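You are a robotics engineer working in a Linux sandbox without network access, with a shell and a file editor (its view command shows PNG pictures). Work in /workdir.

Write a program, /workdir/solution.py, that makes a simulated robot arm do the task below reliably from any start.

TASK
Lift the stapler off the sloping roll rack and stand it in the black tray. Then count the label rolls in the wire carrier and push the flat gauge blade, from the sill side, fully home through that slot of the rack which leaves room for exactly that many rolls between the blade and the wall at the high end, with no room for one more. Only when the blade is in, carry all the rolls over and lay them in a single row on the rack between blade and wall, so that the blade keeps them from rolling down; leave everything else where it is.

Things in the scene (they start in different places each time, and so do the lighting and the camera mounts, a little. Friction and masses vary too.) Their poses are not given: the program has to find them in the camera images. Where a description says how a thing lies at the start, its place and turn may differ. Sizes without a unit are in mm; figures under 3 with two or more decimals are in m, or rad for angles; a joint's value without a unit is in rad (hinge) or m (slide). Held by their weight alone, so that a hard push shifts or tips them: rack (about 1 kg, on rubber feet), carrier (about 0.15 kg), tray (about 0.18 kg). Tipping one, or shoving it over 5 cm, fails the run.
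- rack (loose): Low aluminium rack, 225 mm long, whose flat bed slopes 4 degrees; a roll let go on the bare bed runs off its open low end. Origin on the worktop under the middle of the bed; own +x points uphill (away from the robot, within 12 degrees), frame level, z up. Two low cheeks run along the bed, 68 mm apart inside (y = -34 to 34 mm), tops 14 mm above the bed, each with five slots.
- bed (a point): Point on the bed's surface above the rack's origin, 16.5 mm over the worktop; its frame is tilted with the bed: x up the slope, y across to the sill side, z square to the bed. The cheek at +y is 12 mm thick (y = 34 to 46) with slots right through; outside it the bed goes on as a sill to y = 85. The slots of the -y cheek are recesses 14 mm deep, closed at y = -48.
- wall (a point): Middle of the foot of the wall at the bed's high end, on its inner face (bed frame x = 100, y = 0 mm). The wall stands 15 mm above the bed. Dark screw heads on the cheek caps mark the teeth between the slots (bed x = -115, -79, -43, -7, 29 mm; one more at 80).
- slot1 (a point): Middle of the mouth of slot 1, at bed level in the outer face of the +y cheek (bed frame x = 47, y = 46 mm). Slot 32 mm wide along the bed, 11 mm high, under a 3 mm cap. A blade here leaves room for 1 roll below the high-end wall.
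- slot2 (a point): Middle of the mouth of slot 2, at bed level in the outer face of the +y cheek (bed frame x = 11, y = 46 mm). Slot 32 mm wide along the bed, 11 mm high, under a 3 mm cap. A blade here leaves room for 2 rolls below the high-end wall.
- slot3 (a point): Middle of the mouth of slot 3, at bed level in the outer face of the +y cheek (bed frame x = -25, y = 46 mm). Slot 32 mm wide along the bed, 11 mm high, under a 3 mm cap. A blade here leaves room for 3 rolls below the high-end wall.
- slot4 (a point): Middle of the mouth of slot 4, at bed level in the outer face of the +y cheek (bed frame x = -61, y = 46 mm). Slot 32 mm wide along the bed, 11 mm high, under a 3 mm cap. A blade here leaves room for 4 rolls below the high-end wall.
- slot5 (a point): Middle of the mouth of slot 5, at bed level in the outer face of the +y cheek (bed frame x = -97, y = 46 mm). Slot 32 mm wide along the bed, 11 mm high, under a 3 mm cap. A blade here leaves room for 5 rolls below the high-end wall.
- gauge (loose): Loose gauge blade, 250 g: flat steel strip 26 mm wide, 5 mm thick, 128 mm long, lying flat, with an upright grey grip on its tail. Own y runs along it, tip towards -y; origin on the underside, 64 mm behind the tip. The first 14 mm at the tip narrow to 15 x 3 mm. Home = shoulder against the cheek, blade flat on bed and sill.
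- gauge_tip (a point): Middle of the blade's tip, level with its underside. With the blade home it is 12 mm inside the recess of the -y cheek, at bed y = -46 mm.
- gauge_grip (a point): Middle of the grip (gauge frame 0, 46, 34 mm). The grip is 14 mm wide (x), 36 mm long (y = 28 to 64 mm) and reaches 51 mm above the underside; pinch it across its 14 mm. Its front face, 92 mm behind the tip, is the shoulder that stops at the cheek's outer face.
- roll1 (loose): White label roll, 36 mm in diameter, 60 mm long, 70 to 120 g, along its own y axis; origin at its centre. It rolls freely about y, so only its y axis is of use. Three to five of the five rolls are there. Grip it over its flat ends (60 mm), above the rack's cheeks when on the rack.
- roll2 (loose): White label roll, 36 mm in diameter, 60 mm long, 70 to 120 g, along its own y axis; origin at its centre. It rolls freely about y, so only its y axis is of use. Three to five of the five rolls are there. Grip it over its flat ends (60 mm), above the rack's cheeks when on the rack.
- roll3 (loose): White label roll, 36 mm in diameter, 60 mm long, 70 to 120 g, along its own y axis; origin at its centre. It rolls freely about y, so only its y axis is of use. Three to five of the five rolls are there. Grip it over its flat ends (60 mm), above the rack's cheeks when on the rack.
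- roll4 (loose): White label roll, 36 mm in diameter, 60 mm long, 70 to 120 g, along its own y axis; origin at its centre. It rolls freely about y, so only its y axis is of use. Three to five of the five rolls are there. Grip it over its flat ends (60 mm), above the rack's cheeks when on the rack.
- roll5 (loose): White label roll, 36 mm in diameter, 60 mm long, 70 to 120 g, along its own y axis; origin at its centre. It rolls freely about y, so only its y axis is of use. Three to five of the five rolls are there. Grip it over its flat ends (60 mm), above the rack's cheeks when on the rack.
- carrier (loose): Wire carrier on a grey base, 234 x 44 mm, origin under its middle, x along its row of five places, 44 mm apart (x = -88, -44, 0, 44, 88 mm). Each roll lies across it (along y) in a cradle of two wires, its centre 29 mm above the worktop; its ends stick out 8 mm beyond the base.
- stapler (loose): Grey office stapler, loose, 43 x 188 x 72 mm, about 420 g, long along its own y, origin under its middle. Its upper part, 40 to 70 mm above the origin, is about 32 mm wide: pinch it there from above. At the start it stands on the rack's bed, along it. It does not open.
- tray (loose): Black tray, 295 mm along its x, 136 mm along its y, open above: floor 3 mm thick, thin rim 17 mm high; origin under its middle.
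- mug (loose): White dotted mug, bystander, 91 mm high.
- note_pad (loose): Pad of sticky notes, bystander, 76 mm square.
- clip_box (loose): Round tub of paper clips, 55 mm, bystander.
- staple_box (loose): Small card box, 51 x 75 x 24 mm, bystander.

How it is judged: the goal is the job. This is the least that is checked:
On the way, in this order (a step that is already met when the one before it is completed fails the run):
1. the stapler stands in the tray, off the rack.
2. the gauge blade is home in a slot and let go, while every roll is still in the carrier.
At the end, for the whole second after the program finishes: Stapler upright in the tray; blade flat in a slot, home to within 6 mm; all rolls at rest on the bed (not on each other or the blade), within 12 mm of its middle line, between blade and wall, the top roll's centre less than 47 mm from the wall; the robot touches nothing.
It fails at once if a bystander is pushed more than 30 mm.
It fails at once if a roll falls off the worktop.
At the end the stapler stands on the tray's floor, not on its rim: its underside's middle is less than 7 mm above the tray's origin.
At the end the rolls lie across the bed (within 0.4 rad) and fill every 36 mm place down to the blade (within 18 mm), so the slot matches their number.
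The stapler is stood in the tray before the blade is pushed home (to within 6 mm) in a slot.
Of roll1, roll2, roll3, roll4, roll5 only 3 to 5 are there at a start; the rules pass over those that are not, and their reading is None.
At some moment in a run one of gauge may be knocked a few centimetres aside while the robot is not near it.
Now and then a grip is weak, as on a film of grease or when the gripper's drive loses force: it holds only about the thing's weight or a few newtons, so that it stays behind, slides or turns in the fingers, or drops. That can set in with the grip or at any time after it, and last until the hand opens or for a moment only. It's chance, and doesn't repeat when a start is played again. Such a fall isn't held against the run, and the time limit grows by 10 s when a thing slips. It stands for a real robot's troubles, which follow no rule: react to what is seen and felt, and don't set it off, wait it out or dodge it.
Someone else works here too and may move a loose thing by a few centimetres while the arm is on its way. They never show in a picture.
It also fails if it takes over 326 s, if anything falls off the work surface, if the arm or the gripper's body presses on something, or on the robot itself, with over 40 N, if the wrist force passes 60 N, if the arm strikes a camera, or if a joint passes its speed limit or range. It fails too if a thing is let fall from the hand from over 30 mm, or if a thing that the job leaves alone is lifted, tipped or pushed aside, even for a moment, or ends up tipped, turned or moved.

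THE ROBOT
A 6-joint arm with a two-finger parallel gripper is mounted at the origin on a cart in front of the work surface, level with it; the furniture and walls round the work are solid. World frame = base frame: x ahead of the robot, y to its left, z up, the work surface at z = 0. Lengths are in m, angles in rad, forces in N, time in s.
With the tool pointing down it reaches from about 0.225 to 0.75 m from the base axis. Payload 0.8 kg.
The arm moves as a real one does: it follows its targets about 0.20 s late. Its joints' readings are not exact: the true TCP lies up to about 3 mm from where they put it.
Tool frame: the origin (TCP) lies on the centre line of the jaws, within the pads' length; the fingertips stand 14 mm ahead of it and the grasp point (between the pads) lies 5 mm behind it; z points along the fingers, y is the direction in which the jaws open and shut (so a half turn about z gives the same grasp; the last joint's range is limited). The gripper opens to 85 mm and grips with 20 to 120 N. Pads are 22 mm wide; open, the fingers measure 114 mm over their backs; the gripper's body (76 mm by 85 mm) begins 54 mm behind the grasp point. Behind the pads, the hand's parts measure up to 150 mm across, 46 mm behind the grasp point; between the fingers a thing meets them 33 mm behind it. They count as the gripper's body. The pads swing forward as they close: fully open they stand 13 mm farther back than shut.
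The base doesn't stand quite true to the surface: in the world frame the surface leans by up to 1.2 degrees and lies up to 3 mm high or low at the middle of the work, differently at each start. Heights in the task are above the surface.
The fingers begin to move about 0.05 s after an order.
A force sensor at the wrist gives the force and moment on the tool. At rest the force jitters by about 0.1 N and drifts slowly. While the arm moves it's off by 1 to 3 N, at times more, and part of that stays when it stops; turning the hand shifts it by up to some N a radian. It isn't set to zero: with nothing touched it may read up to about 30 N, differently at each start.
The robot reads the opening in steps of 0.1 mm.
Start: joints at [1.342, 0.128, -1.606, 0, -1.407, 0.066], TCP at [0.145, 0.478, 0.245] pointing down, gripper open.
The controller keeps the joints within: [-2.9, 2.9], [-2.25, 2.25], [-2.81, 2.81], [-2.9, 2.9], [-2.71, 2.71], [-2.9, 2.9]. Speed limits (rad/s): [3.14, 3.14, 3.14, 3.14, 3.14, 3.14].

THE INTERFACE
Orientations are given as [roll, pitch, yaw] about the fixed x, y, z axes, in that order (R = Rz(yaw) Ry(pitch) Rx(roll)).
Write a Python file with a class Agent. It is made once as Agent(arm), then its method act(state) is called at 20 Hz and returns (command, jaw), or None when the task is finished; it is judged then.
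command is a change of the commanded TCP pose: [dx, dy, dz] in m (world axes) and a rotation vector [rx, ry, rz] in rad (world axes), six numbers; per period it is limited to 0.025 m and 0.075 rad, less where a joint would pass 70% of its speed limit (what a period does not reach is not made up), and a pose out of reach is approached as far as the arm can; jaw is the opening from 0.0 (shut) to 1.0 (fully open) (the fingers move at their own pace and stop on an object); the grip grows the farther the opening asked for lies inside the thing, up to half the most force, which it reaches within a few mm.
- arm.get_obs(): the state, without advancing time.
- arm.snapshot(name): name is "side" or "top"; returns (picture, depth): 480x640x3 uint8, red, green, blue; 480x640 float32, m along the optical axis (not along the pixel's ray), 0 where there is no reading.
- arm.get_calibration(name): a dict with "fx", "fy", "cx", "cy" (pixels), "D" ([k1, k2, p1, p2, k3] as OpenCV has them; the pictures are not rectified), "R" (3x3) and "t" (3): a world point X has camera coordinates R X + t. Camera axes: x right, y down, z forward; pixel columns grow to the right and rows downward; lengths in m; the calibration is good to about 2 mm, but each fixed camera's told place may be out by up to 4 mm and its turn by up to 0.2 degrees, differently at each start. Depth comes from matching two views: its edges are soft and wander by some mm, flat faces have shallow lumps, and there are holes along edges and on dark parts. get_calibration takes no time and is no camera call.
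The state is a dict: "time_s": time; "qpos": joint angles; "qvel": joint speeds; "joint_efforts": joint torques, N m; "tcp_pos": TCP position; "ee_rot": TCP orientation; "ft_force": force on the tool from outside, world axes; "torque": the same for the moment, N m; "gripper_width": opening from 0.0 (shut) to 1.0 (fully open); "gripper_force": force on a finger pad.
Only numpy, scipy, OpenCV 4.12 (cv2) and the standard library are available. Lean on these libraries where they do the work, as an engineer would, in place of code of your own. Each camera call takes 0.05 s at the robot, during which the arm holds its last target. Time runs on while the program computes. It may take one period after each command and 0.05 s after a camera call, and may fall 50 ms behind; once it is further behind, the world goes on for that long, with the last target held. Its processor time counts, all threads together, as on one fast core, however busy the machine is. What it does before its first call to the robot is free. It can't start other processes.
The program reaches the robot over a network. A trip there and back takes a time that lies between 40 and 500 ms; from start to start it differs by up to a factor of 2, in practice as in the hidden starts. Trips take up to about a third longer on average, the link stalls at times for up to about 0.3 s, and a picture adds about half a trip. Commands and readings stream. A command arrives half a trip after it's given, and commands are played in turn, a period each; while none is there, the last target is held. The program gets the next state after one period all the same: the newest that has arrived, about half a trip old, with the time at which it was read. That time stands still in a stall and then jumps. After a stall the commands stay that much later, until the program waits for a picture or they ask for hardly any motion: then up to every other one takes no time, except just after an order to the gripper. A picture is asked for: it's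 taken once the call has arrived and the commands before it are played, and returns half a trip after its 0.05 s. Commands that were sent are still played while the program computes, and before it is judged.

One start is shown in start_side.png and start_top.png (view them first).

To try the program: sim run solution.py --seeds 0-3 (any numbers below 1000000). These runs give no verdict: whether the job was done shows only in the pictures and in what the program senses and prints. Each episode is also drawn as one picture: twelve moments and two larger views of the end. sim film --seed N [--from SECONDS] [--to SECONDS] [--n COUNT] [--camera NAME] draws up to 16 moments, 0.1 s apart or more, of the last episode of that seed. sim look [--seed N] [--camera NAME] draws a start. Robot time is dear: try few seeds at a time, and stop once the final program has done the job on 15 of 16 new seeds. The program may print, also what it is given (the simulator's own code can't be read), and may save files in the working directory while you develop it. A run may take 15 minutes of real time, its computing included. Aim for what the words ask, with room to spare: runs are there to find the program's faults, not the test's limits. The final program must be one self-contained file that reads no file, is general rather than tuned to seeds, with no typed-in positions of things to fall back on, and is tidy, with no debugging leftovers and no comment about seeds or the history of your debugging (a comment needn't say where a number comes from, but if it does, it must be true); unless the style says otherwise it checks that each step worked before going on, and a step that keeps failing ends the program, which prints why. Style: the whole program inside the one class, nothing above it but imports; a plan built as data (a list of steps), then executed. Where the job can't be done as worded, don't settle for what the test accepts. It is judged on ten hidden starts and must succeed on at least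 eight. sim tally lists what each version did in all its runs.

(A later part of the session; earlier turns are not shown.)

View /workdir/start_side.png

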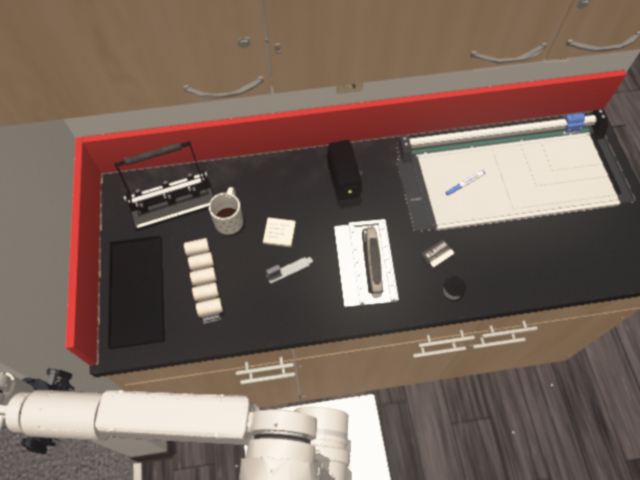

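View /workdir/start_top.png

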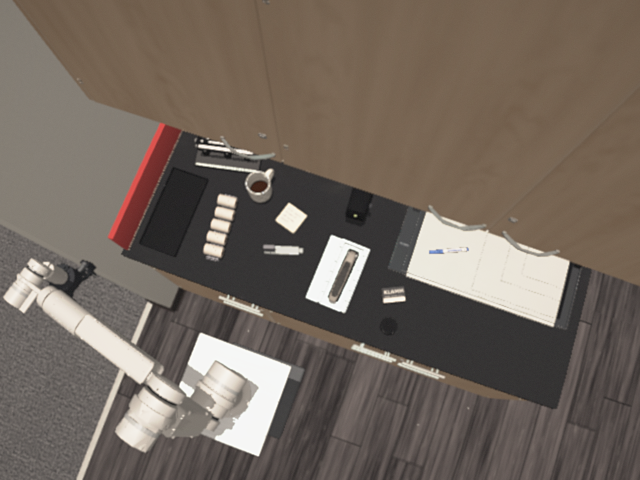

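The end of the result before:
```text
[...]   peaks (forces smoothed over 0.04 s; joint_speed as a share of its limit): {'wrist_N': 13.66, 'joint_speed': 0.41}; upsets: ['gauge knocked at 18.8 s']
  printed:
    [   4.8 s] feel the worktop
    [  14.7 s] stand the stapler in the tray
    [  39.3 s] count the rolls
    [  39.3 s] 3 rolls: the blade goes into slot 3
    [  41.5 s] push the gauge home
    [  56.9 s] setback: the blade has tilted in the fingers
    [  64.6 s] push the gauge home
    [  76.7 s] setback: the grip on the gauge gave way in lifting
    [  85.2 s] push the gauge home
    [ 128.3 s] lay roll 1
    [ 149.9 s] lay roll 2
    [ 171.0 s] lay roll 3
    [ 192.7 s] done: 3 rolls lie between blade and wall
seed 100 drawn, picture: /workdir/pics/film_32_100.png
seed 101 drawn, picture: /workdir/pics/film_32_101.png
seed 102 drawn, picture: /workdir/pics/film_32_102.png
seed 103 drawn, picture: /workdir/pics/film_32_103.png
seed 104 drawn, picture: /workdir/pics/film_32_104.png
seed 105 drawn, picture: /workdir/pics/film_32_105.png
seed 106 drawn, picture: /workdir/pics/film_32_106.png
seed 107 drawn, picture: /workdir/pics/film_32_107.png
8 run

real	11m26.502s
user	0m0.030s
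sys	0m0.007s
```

```bash
cd /workdir; cat > mont.py <<'E'
import cv2,glob,sys,numpy as np,os
t=[]
for s in sys.argv[1:]:
    im=cv2.imread(max(glob.glob('pics/film_*_%s.png'%s),key=os.path.getmtime)); c=cv2.resize(im[810:1040,680:1080],None,fx=2.4,fy=2.4,interpolation=cv2.INTER_CUBIC)
    cv2.putText(c,s,(10,40),0,1.3,(0,255,255),2); t.append(c)
cv2.imwrite('pics/m.png',np.vstack([np.hstack(t[i:i+2]) for i in range(0,len(t),2)]))
E
python3 mont.py 100 101 102 103 104 105 106 107; sim run solution.py --seeds 108-115 | tee final2.txt
```

View /workdir/pics/m.png

```text
seed 108: ran (232.07 s, 11.5 s of it while the program computed)
  peaks (forces smoothed over 0.04 s; joint_speed as a share of its limit): {'wrist_N': 14.49, 'joint_speed': 0.43}; upsets: ['tray was moved 27 mm at 28.8 s', 'gauge knocked at 35.5 s']
  printed:
    [   5.1 s] feel the worktop
    [  15.3 s] stand the stapler in the tray
    [  40.9 s] count the rolls
    [  40.9 s] 5 rolls: the blade goes into slot 5
    [  43.4 s] push the gauge home
    [  88.2 s] lay roll 1
    [  96.8 s] setback: the fingers met something on the way to the roll
    [ 102.3 s] lay roll 1
    [ 124.8 s] lay roll 2
    [ 135.6 s] setback: the roll slipped out of the fingers
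    [ 138.9 s] lay roll 2
    [ 161.2 s] lay roll 3
    [ 183.6 s] lay roll 4
    [ 206.4 s] lay roll 5
    [ 229.3 s] done: 5 rolls lie between blade and wall
seed 109: ran (158.71 s, 8.43 s of it while the program computed)
  peaks (forces smoothed over 0.04 s; joint_speed as a share of its limit): {'wrist_N': 12.39, 'joint_speed': 0.39}
  printed:
    [   5.0 s] feel the worktop
    [  15.4 s] stand the stapler in the tray
    [  40.1 s] count the rolls
    [  40.1 s] 3 rolls: the blade goes into slot 3
    [  43.0 s] push the gauge home
    [  87.7 s] lay roll 1
    [ 110.2 s] lay roll 2
    [ 132.8 s] lay roll 3
    [ 156.0 s] done: 3 rolls lie between blade and wall
seed 110: ran (204.11 s, 10.41 s of it while the program computed)
  peaks (forces smoothed over 0.04 s; joint_speed as a share of its limit): {'wrist_N': 13.95, 'joint_speed': 0.43}; upsets: ['gauge knocked at 40.9 s']
  printed:
    [   5.2 s] feel the worktop
    [  17.3 s] stand the stapler in the tray
    [  41.4 s] count the rolls
    [  41.4 s] 5 rolls: the blade goes into slot 5
    [  44.2 s] push the gauge home
    [  88.1 s] lay roll 1
    [ 110.3 s] lay roll 2
    [ 132.5 s] lay roll 3
    [ 155.1 s] lay roll 4
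    [ 177.7 s] lay roll 5
    [ 201.3 s] done: 5 rolls lie between blade and wall
seed 111: ran (178.69 s, 8.78 s of it while the program computed)
  peaks (forces smoothed over 0.04 s; joint_speed as a share of its limit): {'wrist_N': 11.6, 'joint_speed': 0.45}; upsets: ['gauge knocked at 24.4 s']
  printed:
    [   4.8 s] feel the worktop
    [  17.3 s] stand the stapler in the tray
    [  42.6 s] count the rolls
    [  42.6 s] 4 rolls: the blade goes into slot 4
    [  44.9 s] push the gauge home
    [  86.3 s] lay roll 1
    [ 108.6 s] lay roll 2
    [ 130.8 s] lay roll 3
    [ 153.7 s] lay roll 4
    [ 176.1 s] done: 4 rolls lie between blade and wall
seed 112: ran (176.96 s, 8.73 s of it while the program computed)
  peaks (forces smoothed over 0.04 s; joint_speed as a share of its limit): {'wrist_N': 17.33, 'joint_speed': 0.37}; upsets: ['gauge knocked at 33.0 s']
  printed:
    [   4.7 s] feel the worktop
    [  14.9 s] stand the stapler in the tray
    [  40.2 s] count the rolls
    [  40.2 s] 3 rolls: the blade goes into slot 3
    [  42.6 s] push the gauge home
    [  84.8 s] lay roll 1
    [  95.1 s] setback: the grip on the roll gave way in lifting
    [ 105.5 s] lay roll 1
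    [ 128.8 s] lay roll 2
    [ 151.0 s] lay roll 3
    [ 174.1 s] done: 3 rolls lie between blade and wall
seed 113: ran (206.47 s, 9.86 s of it while the program computed)
  peaks (forces smoothed over 0.04 s; joint_speed as a share of its limit): {'wrist_N': 12.32, 'joint_speed': 0.42}
  printed:
    [   5.2 s] feel the worktop
    [  15.7 s] stand the stapler in the tray
    [  40.7 s] count the rolls
    [  40.7 s] 4 rolls: the blade goes into slot 4
    [  43.1 s] push the gauge home
    [  56.6 s] setback: the grip on the gauge gave way in lifting
    [  65.2 s] push the gauge home
    [ 109.8 s] lay roll 1
    [ 132.5 s] lay roll 2
    [ 155.2 s] lay roll 3
    [ 177.8 s] lay roll 4
    [ 203.6 s] done: 4 rolls lie between blade and wall
seed 114: ran (180.08 s, 9.31 s of it while the program computed)
  peaks (forces smoothed over 0.04 s; joint_speed as a share of its limit): {'wrist_N': 12.22, 'joint_speed': 0.45}; upsets: ['gauge knocked at 85.0 s']
  printed:
    [   4.7 s] feel the worktop
    [  15.9 s] stand the stapler in the tray
    [  41.4 s] count the rolls
    [  41.4 s] 4 rolls: the blade goes into slot 4
    [  44.0 s] push the gauge home
    [  86.4 s] lay roll 1
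    [ 108.6 s] lay roll 2
    [ 131.4 s] lay roll 3
    [ 154.4 s] lay roll 4
    [ 177.1 s] done: 4 rolls lie between blade and wall
seed 115: ran (195.03 s, 9.29 s of it while the program computed)
  peaks (forces smoothed over 0.04 s; joint_speed as a share of its limit): {'wrist_N': 14.62, 'joint_speed': 0.39}; upsets: ['gauge knocked at 15.8 s']
  printed:
    [   5.3 s] feel the worktop
    [  16.6 s] stand the stapler in the tray
    [  40.6 s] count the rolls
    [  40.6 s] 4 rolls: the blade goes into slot 4
    [  42.9 s] push the gauge home
    [  84.3 s] lay roll 1
    [ 106.8 s] lay roll 2
    [ 117.1 s] setback: the grip on the roll gave way in lifting
    [ 127.1 s] lay roll 2
    [ 149.0 s] lay roll 3
    [ 170.9 s] lay roll 4
    [ 192.4 s] done: 4 rolls lie between blade and wall
seed 108 drawn, picture: /workdir/pics/film_40_108.png
seed 109 drawn, picture: /workdir/pics/film_40_109.png
seed 110 drawn, picture: /workdir/pics/film_40_110.png
seed 111 drawn, picture: /workdir/pics/film_40_111.png
seed 112 drawn, picture: /workdir/pics/film_40_112.png
seed 113 drawn, picture: /workdir/pics/film_40_113.png
seed 114 drawn, picture: /workdir/pics/film_40_114.png
seed 115 drawn, picture: /workdir/pics/film_40_115.png
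8 run
```

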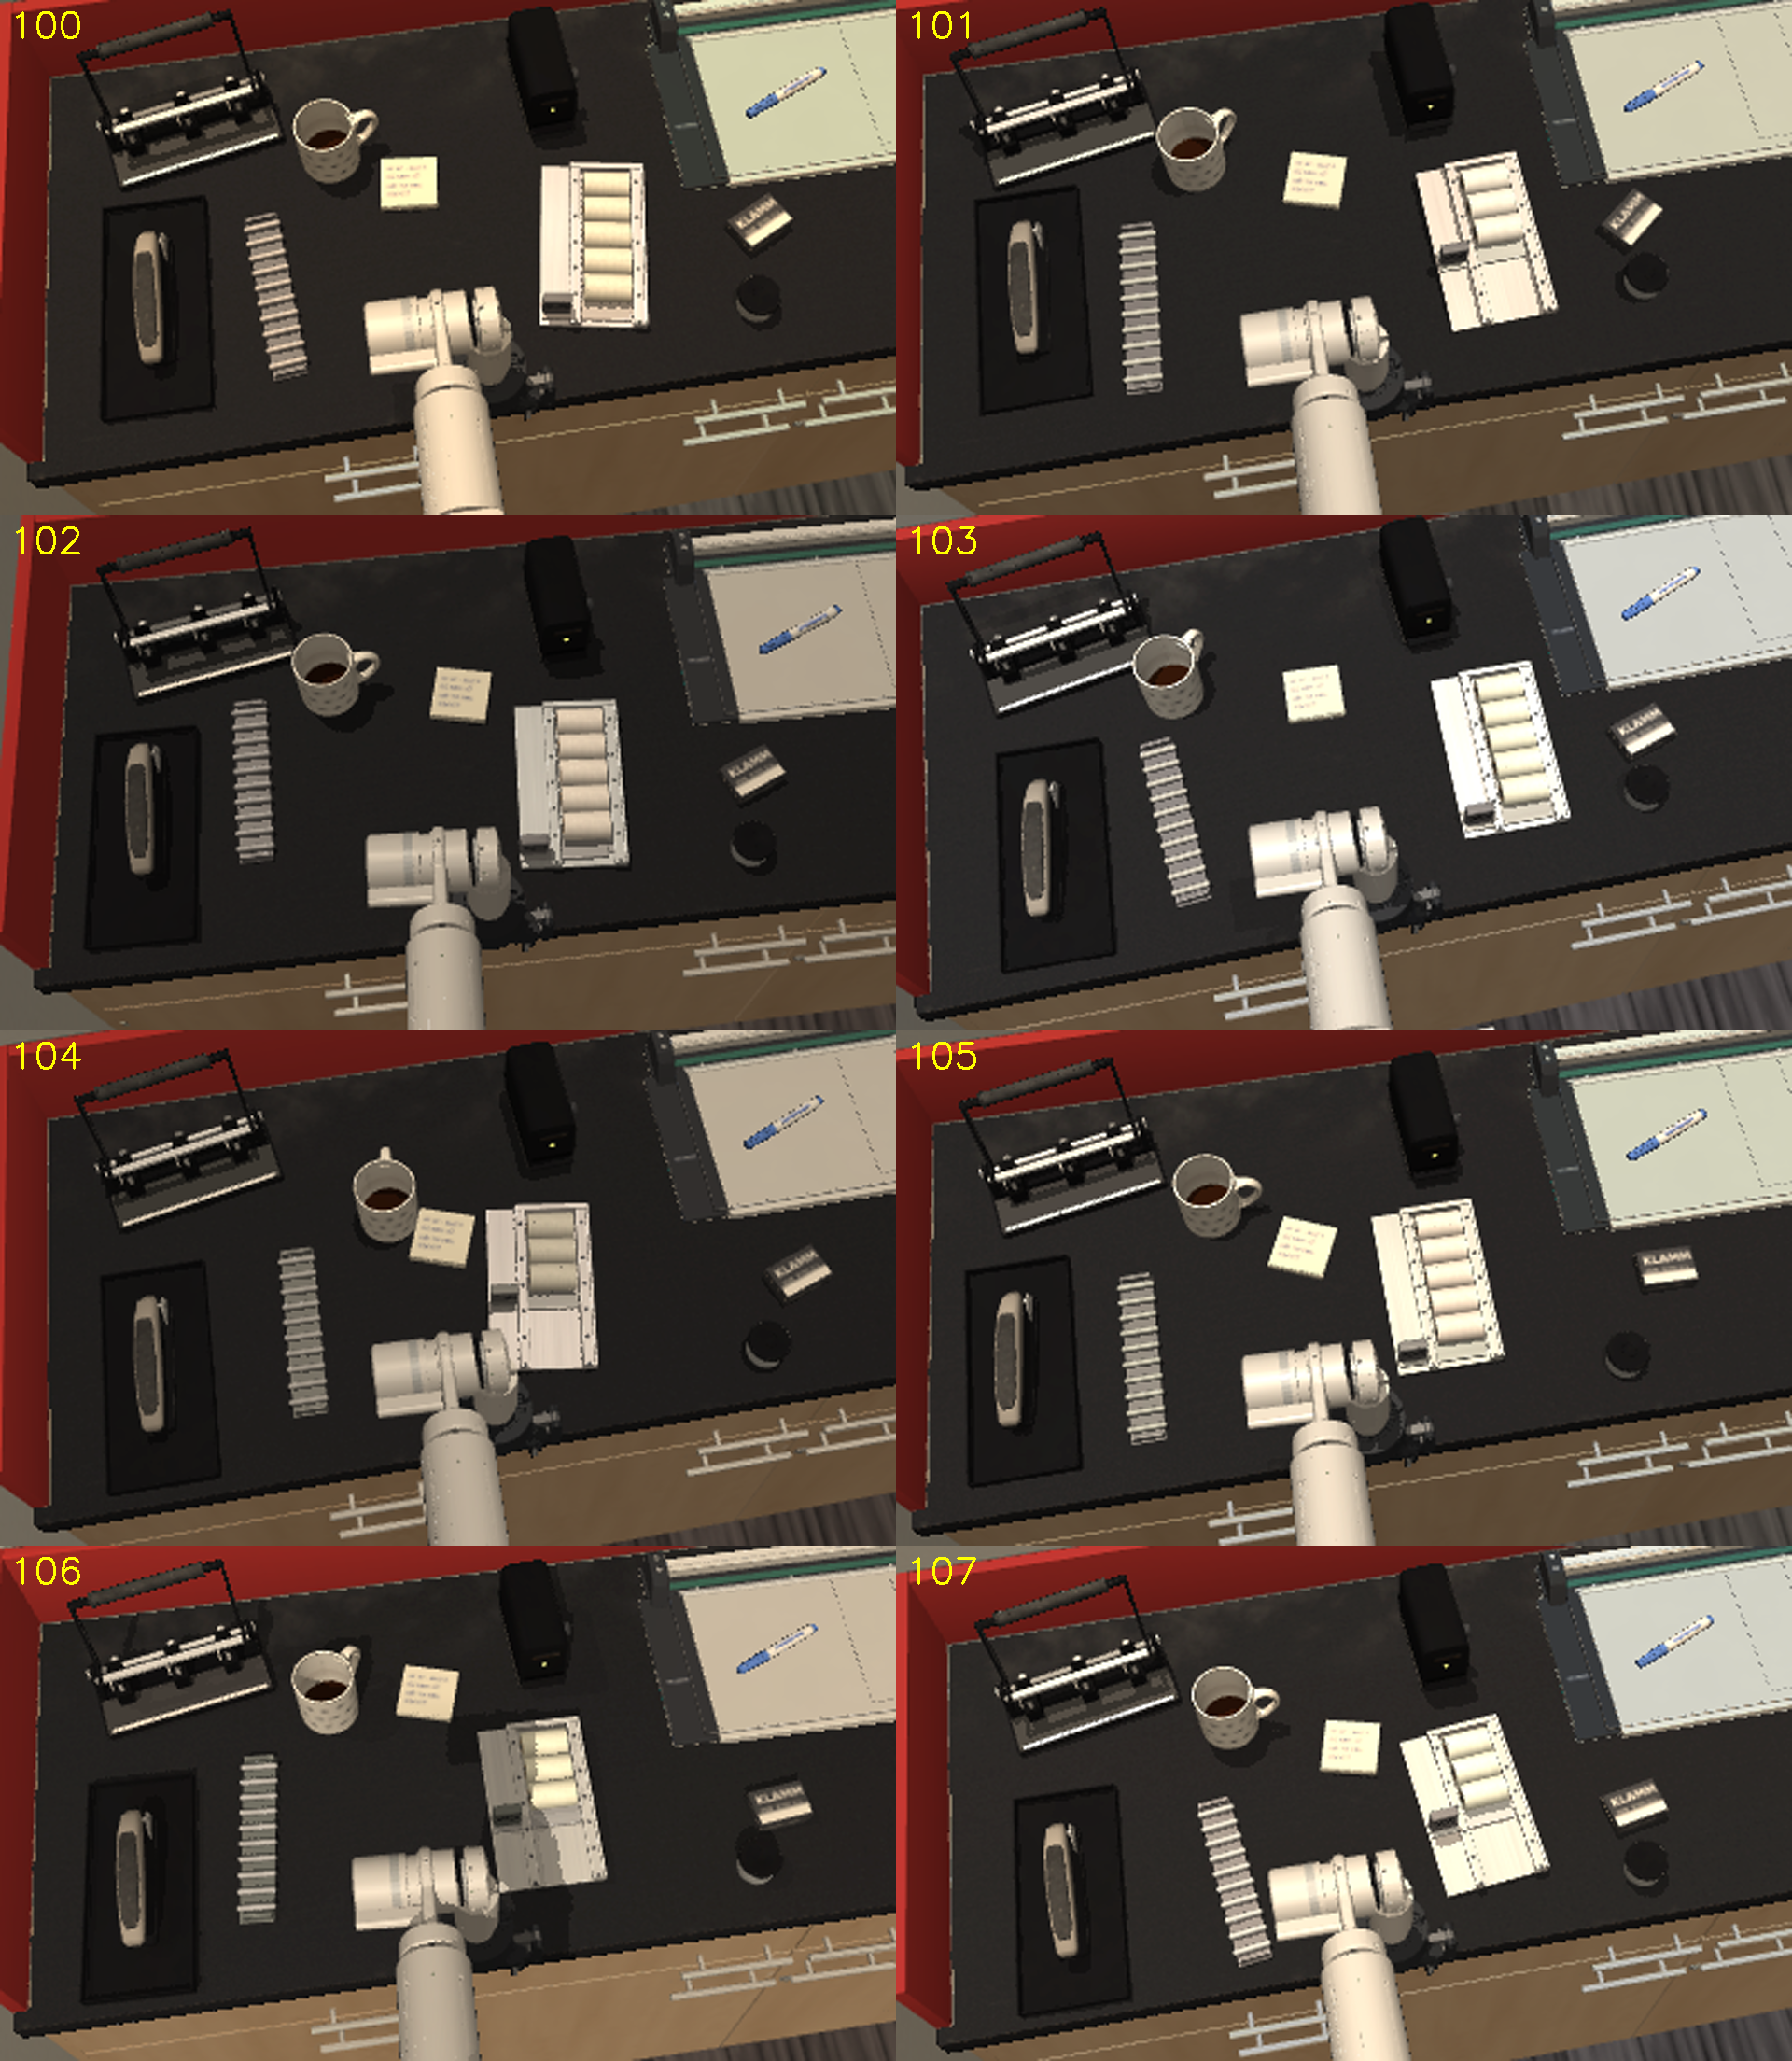

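```bash
cd /workdir; python3 mont.py 108 109 110 111 112 113 114 115; sim tally | tail -5; f=$(sim film --seed 108 --from 90.5 --to 98.5 --n 9 --camera top | awk '{print $2}'); cp $f pics/p.png; grep -n "DEV\|dbg\|seed\|open(" solution.py; sed -n '650,$p' solution.py
```

View /workdir/pics/m.png

View /workdir/pics/p.png

```text
version 6, dev.py: 4 runs, on seeds 3,6-8; peak wrist force 14 N, highest fall 0 mm, largest shift of a thing to be left alone 0 mm
version 7, dev.py: 2 runs, on seeds 3,7; peak wrist force 14 N, highest fall 41 mm, largest shift of a thing to be left alone 0 mm
version 8, dev.py: 2 runs, on seeds 4,7; peak wrist force 18 N, highest fall 23 mm, largest shift of a thing to be left alone 0 mm
version 9, dev.py: 2 runs, on seeds 7-8; peak wrist force 13 N, highest fall 0 mm, largest shift of a thing to be left alone 0 mm
version 10, solution.py as it stands: 16 runs, on seeds 100-115; peak wrist force 20 N, highest fall 1 mm, largest shift of a thing to be left alone 23 mm

    @staticmethod
    def moved(pose, shift):
        pose = pose.copy()
        pose[:3, 3] += shift
        return pose

    def at_height(self, pose, z):
        return self.moved(pose, [0.0, 0.0, z - pose[2, 3]])

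    @staticmethod
    def out_of(pose, points):
        """Points given in a frame, expressed outside it."""
        return np.asarray(points, float) @ pose[:3, :3].T + pose[:3, 3]

    @staticmethod
    def into(pose, points):
        """Points given outside a frame, expressed in it."""
        return (np.asarray(points, float) - pose[:3, 3]) @ pose[:3, :3]

    @staticmethod
    def yaw_of(pose):
        return np.arctan2(pose[1, 0], pose[0, 0])

    @staticmethod
    def distance(a, b):
        return np.linalg.norm(a[:2, 3] - b[:2, 3])

    def corners(self, pose, box, margin=0.0):
        x0, x1, y0, y1 = np.add(box, [-margin, margin, -margin, margin])
        return self.out_of(pose, [[x0, y0, 0], [x1, y0, 0], [x1, y1, 0], [x0, y1, 0]])

    def cells(self, points):
        """Map (column, row) of points."""
        return np.rint((points - self.grid[0, 0])[:, 1::-1] / self.CELL).astype(np.int32)

    @staticmethod
    def box(x0, x1, y0, y1, rim=0.0):
        """Region test for a rectangle, or for a band of width rim round it."""
        def covers(x, y):
            outside = np.maximum(np.maximum(x0 - x, x - x1), np.maximum(y0 - y, y - y1))
            return (outside > 0) & (outside <= rim) if rim else outside <= 0
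        return covers

    def mirrored(self, x0, x1, y0, y1):
        """Region test for a rectangle and its mirror images in both axes."""
        return lambda x, y: self.box(x0, x1, y0, y1)(np.abs(x), np.abs(y))

    def region(self, pose, box):
        """Map cells under a rectangle given in a frame."""
        local = self.into(pose, self.grid + [0.0, 0.0, pose[2, 3]])
        return self.box(*box)(local[..., 0], local[..., 1])

    def on_rack(self, pose, y=0.0):
        """Whether the point at y on a frame's y axis lies over the rack."""
        return bool(self.box(*self.RACK_BOX)(*self.into(self.rack, self.out_of(pose, [0, y, 0]))[:2]))

    # ------------------------------------------------------------------ cameras

    def make_camera(self, name):
        cal = self.arm.get_calibration(name)
        K = np.array([[cal["fx"], 0, cal["cx"]], [0, cal["fy"], cal["cy"]], [0, 0, 1.0]])
        D = np.asarray(cal["D"], float)
        pixels = np.mgrid[:480, :640][::-1].reshape(2, -1).T.astype(np.float32)
        rays = cv2.undistortPoints(pixels[:, None], K, D).reshape(480, 640, 2)
        rays = np.dstack([rays, np.ones((480, 640), np.float32)])
        pose = np.eye(4)
        pose[:3, :3] = np.transpose(cal["R"])
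        pose[:3, 3] = -pose[:3, :3] @ cal["t"]
        return SimpleNamespace(name=name, K=K, D=D, rays=rays, pose=pose)

    def expose(self, cam, count):
        """Take pictures and average them."""
        shots = [self.arm.snapshot(cam.name) for _ in range(count)]
        cam.grey = np.mean([cv2.cvtColor(rgb, cv2.COLOR_RGB2GRAY) for rgb, _ in shots],
                           axis=0, dtype=np.float32)
        readings = np.maximum(sum(depth > 0 for _, depth in shots), 1)
        cam.depth = (sum(depth for _, depth in shots) / readings).astype(np.float32)

    def unproject(self, cam):
        """Give every pixel its 3-D point (on the worktop if it has no depth) and sort the pixels."""
        rays = cv2.transform(cam.rays, cam.pose[:3, :3])
        eye = cam.pose[:3, 3].astype(np.float32)
        depth = np.where(cam.depth > 0, cam.depth, -eye[2] / rays[..., 2])
        cam.points = rays * depth[..., None] + eye
        x, y, z = cv2.split(cam.points)
        cam.hidden = cv2.dilate((z > self.CEILING).astype(np.uint8), np.ones((7, 7), np.uint8))
        (x0, x1), (y0, y1) = self.AREA
        cam.inside = (x > x0) & (x < x1) & (y > y0) & (y < y1) & (z > -0.025) & (cam.hidden == 0)

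    def project(self, cam, points):
        local = self.into(cam.pose, np.reshape(points, (-1, 3)))
        pixels = cv2.projectPoints(local, np.zeros(3), np.zeros(3), cam.K, cam.D)[0]
        return pixels.reshape(np.shape(points)[:-1] + (2,))

    @staticmethod
    def sample(image, pixels):
        return ndimage.map_coordinates(image, [pixels[..., 1], pixels[..., 0]], order=1,
                                       output=np.float32)

    def level_cameras(self):
        """Fit the worktop in each camera and make it that camera's z = 0; return the table frame."""
        def plane_frame(plane):
            pose = self.frame(0.0, 0.0, plane[2])
            pose[:3, :3] = Rotation.from_rotvec([plane[1], -plane[0], 0.0]).as_matrix()
            return pose

        planes = []
        for cam in self.cameras:
            self.expose(cam, 3)
            self.unproject(cam)
            low = cam.inside & (cam.depth > 0) & (cam.points[..., 2] < 0.025)
            cam.table_grey = float(np.median(cam.grey[low]))
            points = cam.points[low & (np.abs(cam.grey / cam.table_grey - 1) < 0.2)][::3]
            design = np.c_[points[:, :2], np.ones(len(points))]
            planes.append(self.robust_solve(design, points[:, 2], 0.003))
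            cam.pose = np.linalg.inv(plane_frame(planes[-1])) @ cam.pose
        self.draw_maps()
        return plane_frame(np.mean(planes, axis=0))

    @staticmethod
    def robust_solve(design, values, noise):
        return optimize.least_squares(lambda p: design @ p - values, np.zeros(design.shape[1]),
                                      lambda p: design, loss="soft_l1", f_scale=noise).x

    def look(self, count=1):
        for cam in self.cameras:
            self.expose(cam, count)
        self.draw_maps()

    def draw_maps(self):
        """Fuse the last pictures into plan views of height and of brightness (worktop = 1)."""
        sums = np.zeros((3,) + self.grid.shape[:2], np.float32)
        for cam in self.cameras:
            self.unproject(cam)
            use = cam.inside & ((cam.depth > 0) | (cam.grey < cam.table_grey))
            points = cam.points[use]
            index = np.ravel_multi_index(self.cells(points).T[::-1], sums.shape[1:], mode="clip")
            for total, values in zip(sums, (None, points[:, 2], cam.grey[use] / cam.table_grey)):
                total += np.bincount(index, values, total.size).reshape(total.shape)
        weight, height, shade = (cv2.GaussianBlur(total, (0, 0), 0.8) for total in sums)
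        self.seen = weight > 0.2
        self.height = self.seen * height / np.maximum(weight, 0.2)
        self.shade = self.seen * shade / np.maximum(weight, 0.2)

    # ------------------------------------------------------------------ finding things

    @staticmethod
    def above(values, level, softness):
        """Soft test: +1 well above the level, -1 well below."""
        return np.clip((values - level) / softness, -1, 1)

    def match_map(self, parts, size, yaws, allowed):
        """Per map cell, the best score of a plan-view template and the yaw that gives it.

        The parts are (evidence map, region, weight). The score is 1 when all the evidence
        agrees; unseen cells count as 0."""
        best, best_yaw = np.full(self.height.shape, -1.0), np.zeros(self.height.shape)
        if not allowed.any():
            return best, best_yaw
        half = int(size / self.CELL) + 1
        dx, dy = np.mgrid[-half:half + 1, -half:half + 1] * self.CELL
        window = tuple(slice(max(index.min() - half, 0), index.max() + half + 1)
                       for index in np.nonzero(allowed))
        layers = [(evidence * self.seen)[window].astype(np.float32) for evidence, _, _ in parts]
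        total = sum(weight for _, _, weight in parts)
        for yaw in yaws:
            x, y = dx * np.cos(yaw) + dy * np.sin(yaw), dy * np.cos(yaw) - dx * np.sin(yaw)
            score = 0.0
            for layer, (_, region, weight) in zip(layers, parts):
                kernel = region(x, y).astype(np.float32)
                kernel *= weight / total / kernel.sum()
                score += cv2.filter2D(layer, -1, kernel, borderType=cv2.BORDER_CONSTANT)
            better = allowed[window] & (score > best[window])
            best[window][better], best_yaw[window][better] = score[better], yaw
        return best, best_yaw

    def peak(self, scores, yaws):
        cell = np.unravel_index(np.argmax(scores), scores.shape)
        return scores[cell], *self.grid[cell][:2], yaws[cell]

    def match(self, parts, size, yaws, allowed):
        """Best (score, x, y, yaw) of a template among the allowed cells."""
        return self.peak(*self.match_map(parts, size, yaws, allowed))

    def around(self, pose, radius):
        return np.linalg.norm(self.grid[..., :2] - pose[:2, 3], axis=2) < radius

    def find_edges(self, cam, pose, edges, reach):
        """Points along a bright thing's edges, their normals, and how far outward of each
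        the picture darkens most steeply. Hidden and faint points are left out."""
        points, normals = [], []
        for start, end, normal in edges:
            count = int(np.linalg.norm(np.subtract(end, start)) / 0.004) + 3
            points += list(np.linspace(start, end, count))
            normals += [normal] * count
        points, normals = np.array(points), np.array(normals, float)
        steps = np.arange(-reach - 0.003, reach + 0.0031, 0.001)
        lines = points[:, None] + steps[:, None] * normals[:, None]
        pixels = self.project(cam, self.out_of(pose, lines))
        profile = (self.sample(cam.grey, pixels) / cam.table_grey) ** 2.2    # undo the gamma
        fall = -ndimage.gaussian_filter1d(profile, 1.5, axis=1, order=1)
        peak = 3 + np.argmax(fall[:, 3:-3], axis=1)
        before, at, after = (fall[np.arange(len(peak)), peak + k] for k in (-1, 0, 1))
        offset = steps[peak] + 0.0005 * (after - before) / np.maximum(2 * at - before - after, 1e-6)
        good = ((at > 0.3) & (at >= before) & (at >= after)
                & (self.sample(cam.hidden, pixels).max(axis=1) == 0))
        return points[good], normals[good], offset[good]

    def fit_outline(self, cameras, make_frame, guess, edges_for):
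        """Refine (x, y, yaw) on a thing's outline; None if too little of it shows."""
        guess = np.array(guess, float)
        for reach in (0.012, 0.007, 0.004):
            pose = make_frame(*guess)
            found = [self.find_edges(cam, pose, edges_for(cam), reach) for cam in cameras]
            points, normals, offset = (np.concatenate(column) for column in zip(*found))
            if np.abs(normals[:, :2]).sum(axis=0).min() < 3 or len(points) < 12:
                return None
            design = np.c_[normals[:, :2], np.cross(points, normals)[:, 2]]
            step = self.robust_solve(design, offset, 0.0005)
            guess += [*(pose[:2, :2] @ step[:2]), step[2]]
        return guess

    def match_rack(self, allowed):
        bright = self.above(self.shade, 1.7, 0.4)
        score, *guess = self.match([(bright, self.box(-0.108, 0.097, -0.042, 0.075, 0.012), 1),
                                    (-bright, self.box(-0.123, 0.112, -0.057, 0.090, 0.012), 1)],
                                   0.17, np.radians(np.arange(-24, 25, 4)), allowed)
        self.require(score > 0.35, "the rack is not to be seen")
        return guess

    def find_rack(self):
        rough = self.match_rack(self.around(self.rack, 0.07))
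        for guess in ([*self.rack[:2, 3], self.yaw_of(self.rack)], rough):
            fit = self.fit_outline(self.cameras, self.bed_frame, guess, lambda cam: self.RACK_EDGES)
            if fit is not None and np.linalg.norm((fit - rough)[:2]) < 0.010:
                break
        else:
            raise self.Setback("the rack's outline is not visible")
        self.rack = self.bed_frame(*fit)

    def above_support(self):
        """Map of the height over the rack's bed where there is rack, else over the worktop."""
        bed = self.BED_HEIGHT + self.into(self.rack, self.grid)[..., 0] * np.sin(self.BED_SLOPE)
        return self.height - bed * self.region(self.rack, self.RACK_BOX)

    def resting_frame(self, x, y, yaw, z=0.0):
        """Pose of a thing z above the bed if it is over the rack, else above the worktop."""
        if not self.on_rack(self.frame(x, y)):
            return self.frame(x, y, z, yaw)
        u, v, _ = self.into(self.rack, [x, y, self.BED_HEIGHT + z])
        return self.rack @ self.frame(u, v, z, yaw - self.yaw_of(self.rack))

    def find_tray(self, near=None):
        dark = -self.above(self.shade, 0.8, 0.12) * (self.height < 0.025)
        score, x, y, yaw = self.match([(dark, self.box(-0.132, 0.132, -0.053, 0.053, 0.014), 1),
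                                       (-dark, self.box(-0.149, 0.149, -0.070, 0.070, 0.012), 1)],
                                      0.185, np.radians(np.arange(-18, 19, 3)),
                                      self.seen if near is None else self.around(near, 0.07))
        return self.frame(x, y, 0.0, yaw) if score > 0.3 else None

    def find_stapler(self):
        height = self.above_support()
        tall = self.above(height, 0.048, 0.012)
        parts = [(tall, self.box(-0.070, 0.070, -0.008, 0.008), 2),
                 (-self.above(height, 0.030, 0.015), self.box(-0.098, 0.098, -0.024, 0.024, 0.009), 1),
                 (self.above(height, 0.030, 0.015), self.box(-0.088, 0.088, -0.012, 0.012), 1)]
        score, x, y, yaw = self.match(parts, 0.115, np.radians(np.arange(-90, 90, 10)), tall > 0)
        score, x, y, yaw = self.match(parts, 0.115, yaw + np.radians(np.arange(-6, 7, 1.5)),
                                      self.around(self.frame(x, y), 0.02))
        return self.resting_frame(x, y, yaw) if score > 0.55 else None

    def find_gauge(self):
        height = self.above_support()
        off_rack = ~self.region(self.rack, np.add(self.RACK_BOX, [-0.006, 0.006, -0.006, 0.006]))
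        bright = self.above(self.shade, 1.7, 0.4) * off_rack
        parts = [(bright, self.box(-0.009, 0.009, -0.058, 0.024), 1),
                 (-bright, self.box(-0.015, 0.015, -0.066, 0.064, 0.009), 1),
                 (self.above(height, 0.022, 0.008), self.box(-0.005, 0.005, 0.034, 0.058), 1),
                 (-self.above(height, 0.016, 0.008), self.box(-0.020, 0.020, -0.060, 0.015), 1),
                 (-self.above(height, 0.022, 0.008),
                  lambda x, y: (np.abs(np.abs(x) - 0.021) < 0.005) & (np.abs(y - 0.046) < 0.012), 1)]
        score, x, y, yaw = self.match(parts, 0.085, np.radians(np.arange(-180, 180, 10)),
                                      (bright > 0) & (self.height < 0.016))
        if score > 0.7:
            fit = self.fit_outline(self.cameras, lambda x, y, yaw: self.frame(x, y, 0.0, yaw),
                                   [x, y, yaw], lambda cam: self.GAUGE_EDGES)
            x, y, yaw = (x, y, yaw) if fit is None else fit
            return self.frame(x, y, 0.0, yaw)
        return self.find_gauge_on_rack(height)

    def find_gauge_on_rack(self, height):
        """The blade hardly shows on the rack, so go by its tall grey grip."""
        raised = self.above(height, 0.024, 0.008)
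        parts = [(raised, self.box(-0.005, 0.005, -0.014, 0.014), 2),
                 (-raised, self.box(-0.013, 0.013, -0.022, 0.022, 0.008), 1)]
        score, x, y, _ = self.match(parts, 0.04, [self.yaw_of(self.rack)],
                                    self.region(self.rack, (-0.13, 0.12, 0.05, 0.20)))
        if score < 0.4:
            return None
        u, v, _ = self.into(self.rack, [x, y, self.BED_HEIGHT + 0.04])
        rough = self.rack @ self.frame(u, v - self.GAUGE_GRIP)
        offsets = self.find_edges(self.cameras[1], rough, [self.GAUGE_GRIP_TAIL], 0.010)[2]
        return rough @ self.frame(0.0, np.median(offsets)) if len(offsets) else rough

    def count_laid(self):
        """How many places in a row, from the blade up, hold a roll that lies flat on the bed."""
        if self.roll_count is None:
            return 0
        height = self.above_support()
        for index in range(self.roll_count):
            place = self.rack @ self.frame(self.place_x(index), 0.0, 0.030)
            halves = [self.seen & self.region(place, (-0.009, 0.009, y, y + 0.018))
                      for y in (-0.022, 0.004)]
            if not all(half.any() for half in halves):
                return index
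            tops = [np.median(height[half]) for half in halves]
            if min(tops) < 0.022 or max(tops) > 0.042:
                return index
        return self.roll_count

    def find_rolls(self, allowed=None):
        """Poses of the rolls that are not yet in the row."""
        height = self.above_support()
        raised = self.above(height, 0.024, 0.008)
        white = self.above(self.shade, 2.2, 0.5)
        parts = [(np.minimum(raised, white), self.box(-0.009, 0.009, -0.024, 0.024), 4),
                 (-raised, self.mirrored(0.0, 0.012, 0.034, 0.044), 2),
                 (-self.above(height, 0.032, 0.010), self.mirrored(0.020, 0.024, 0.0, 0.025), 1)]
        allowed = (raised > 0) & (self.shade > 2) & (True if allowed is None else allowed)
        off_rack = ~self.region(self.rack, self.RACK_BOX)
        allowed &= ndimage.maximum_filter(height * off_rack, 11) < 0.058    # taller is not a roll
        if self.laid:
            row = (self.slot_x(), self.place_x(self.laid - 1) + 0.02, -0.04, 0.04)
            allowed &= ~self.region(self.rack, row)
        if self.stapler is not None:
            allowed &= ~self.region(self.stapler, (-0.10, 0.10, -0.03, 0.03))
        if self.gauge is not None:
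            allowed &= ~self.region(self.gauge, (-0.014, 0.014, 0.005, 0.070))
        scores, yaws = self.match_map(parts, 0.05, np.radians(np.arange(-90, 90, 10)), allowed)
        rolls = []
        while True:
            score, x, y, yaw = self.peak(scores, yaws)
            if score < 0.68:
                return rolls
            rolls.append(self.refine_roll(x, y, yaw, height))
            scores[self.region(self.frame(x, y, 0.0, yaw), (-0.028, 0.028, -0.045, 0.045))] = -1.0

    def refine_roll(self, x, y, yaw, height):
        """Fit a roll on the side and the end that face away from each camera: they are sharpest."""
        crest = self.seen & self.region(self.frame(x, y, 0.0, yaw), (-0.006, 0.006, -0.02, 0.02))
        z = np.median(height[crest]) + 0.0015 - self.ROLL_RADIUS
        rough = self.resting_frame(x, y, yaw, z)
        if self.on_rack(rough):
            z = self.ROLL_RADIUS if z < 0.024 else z
        else:
            z = self.ROLL_RADIUS if z < 0.0235 else self.ROLL_IN_CARRIER
        rough = self.resting_frame(x, y, yaw, z)

        def edges_for(cam):
            ex, ey, ez = self.into(rough, cam.pose[:3, 3])
            normal = -np.sign(ex) * np.array([ez, 0.0, -ex]) / np.hypot(ex, ez)
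            side, along = self.ROLL_RADIUS * normal, np.array([0.0, 0.024, 0.0])
            end = -np.sign(ey) * self.ROLL_LENGTH / 2
            return ((side - along, side + along, normal),
                    ((-0.006, end, 0.017), (0.006, end, 0.017), (0, np.sign(end), 0)))

        fit = None if self.on_rack(rough) else self.fit_outline(
            self.cameras, lambda x, y, yaw: self.frame(x, y, z, yaw), [x, y, yaw], edges_for)
        if fit is None or np.linalg.norm(fit[:2] - [x, y]) > 0.009:
            return rough
        return self.frame(fit[0], fit[1], z, fit[2])
```

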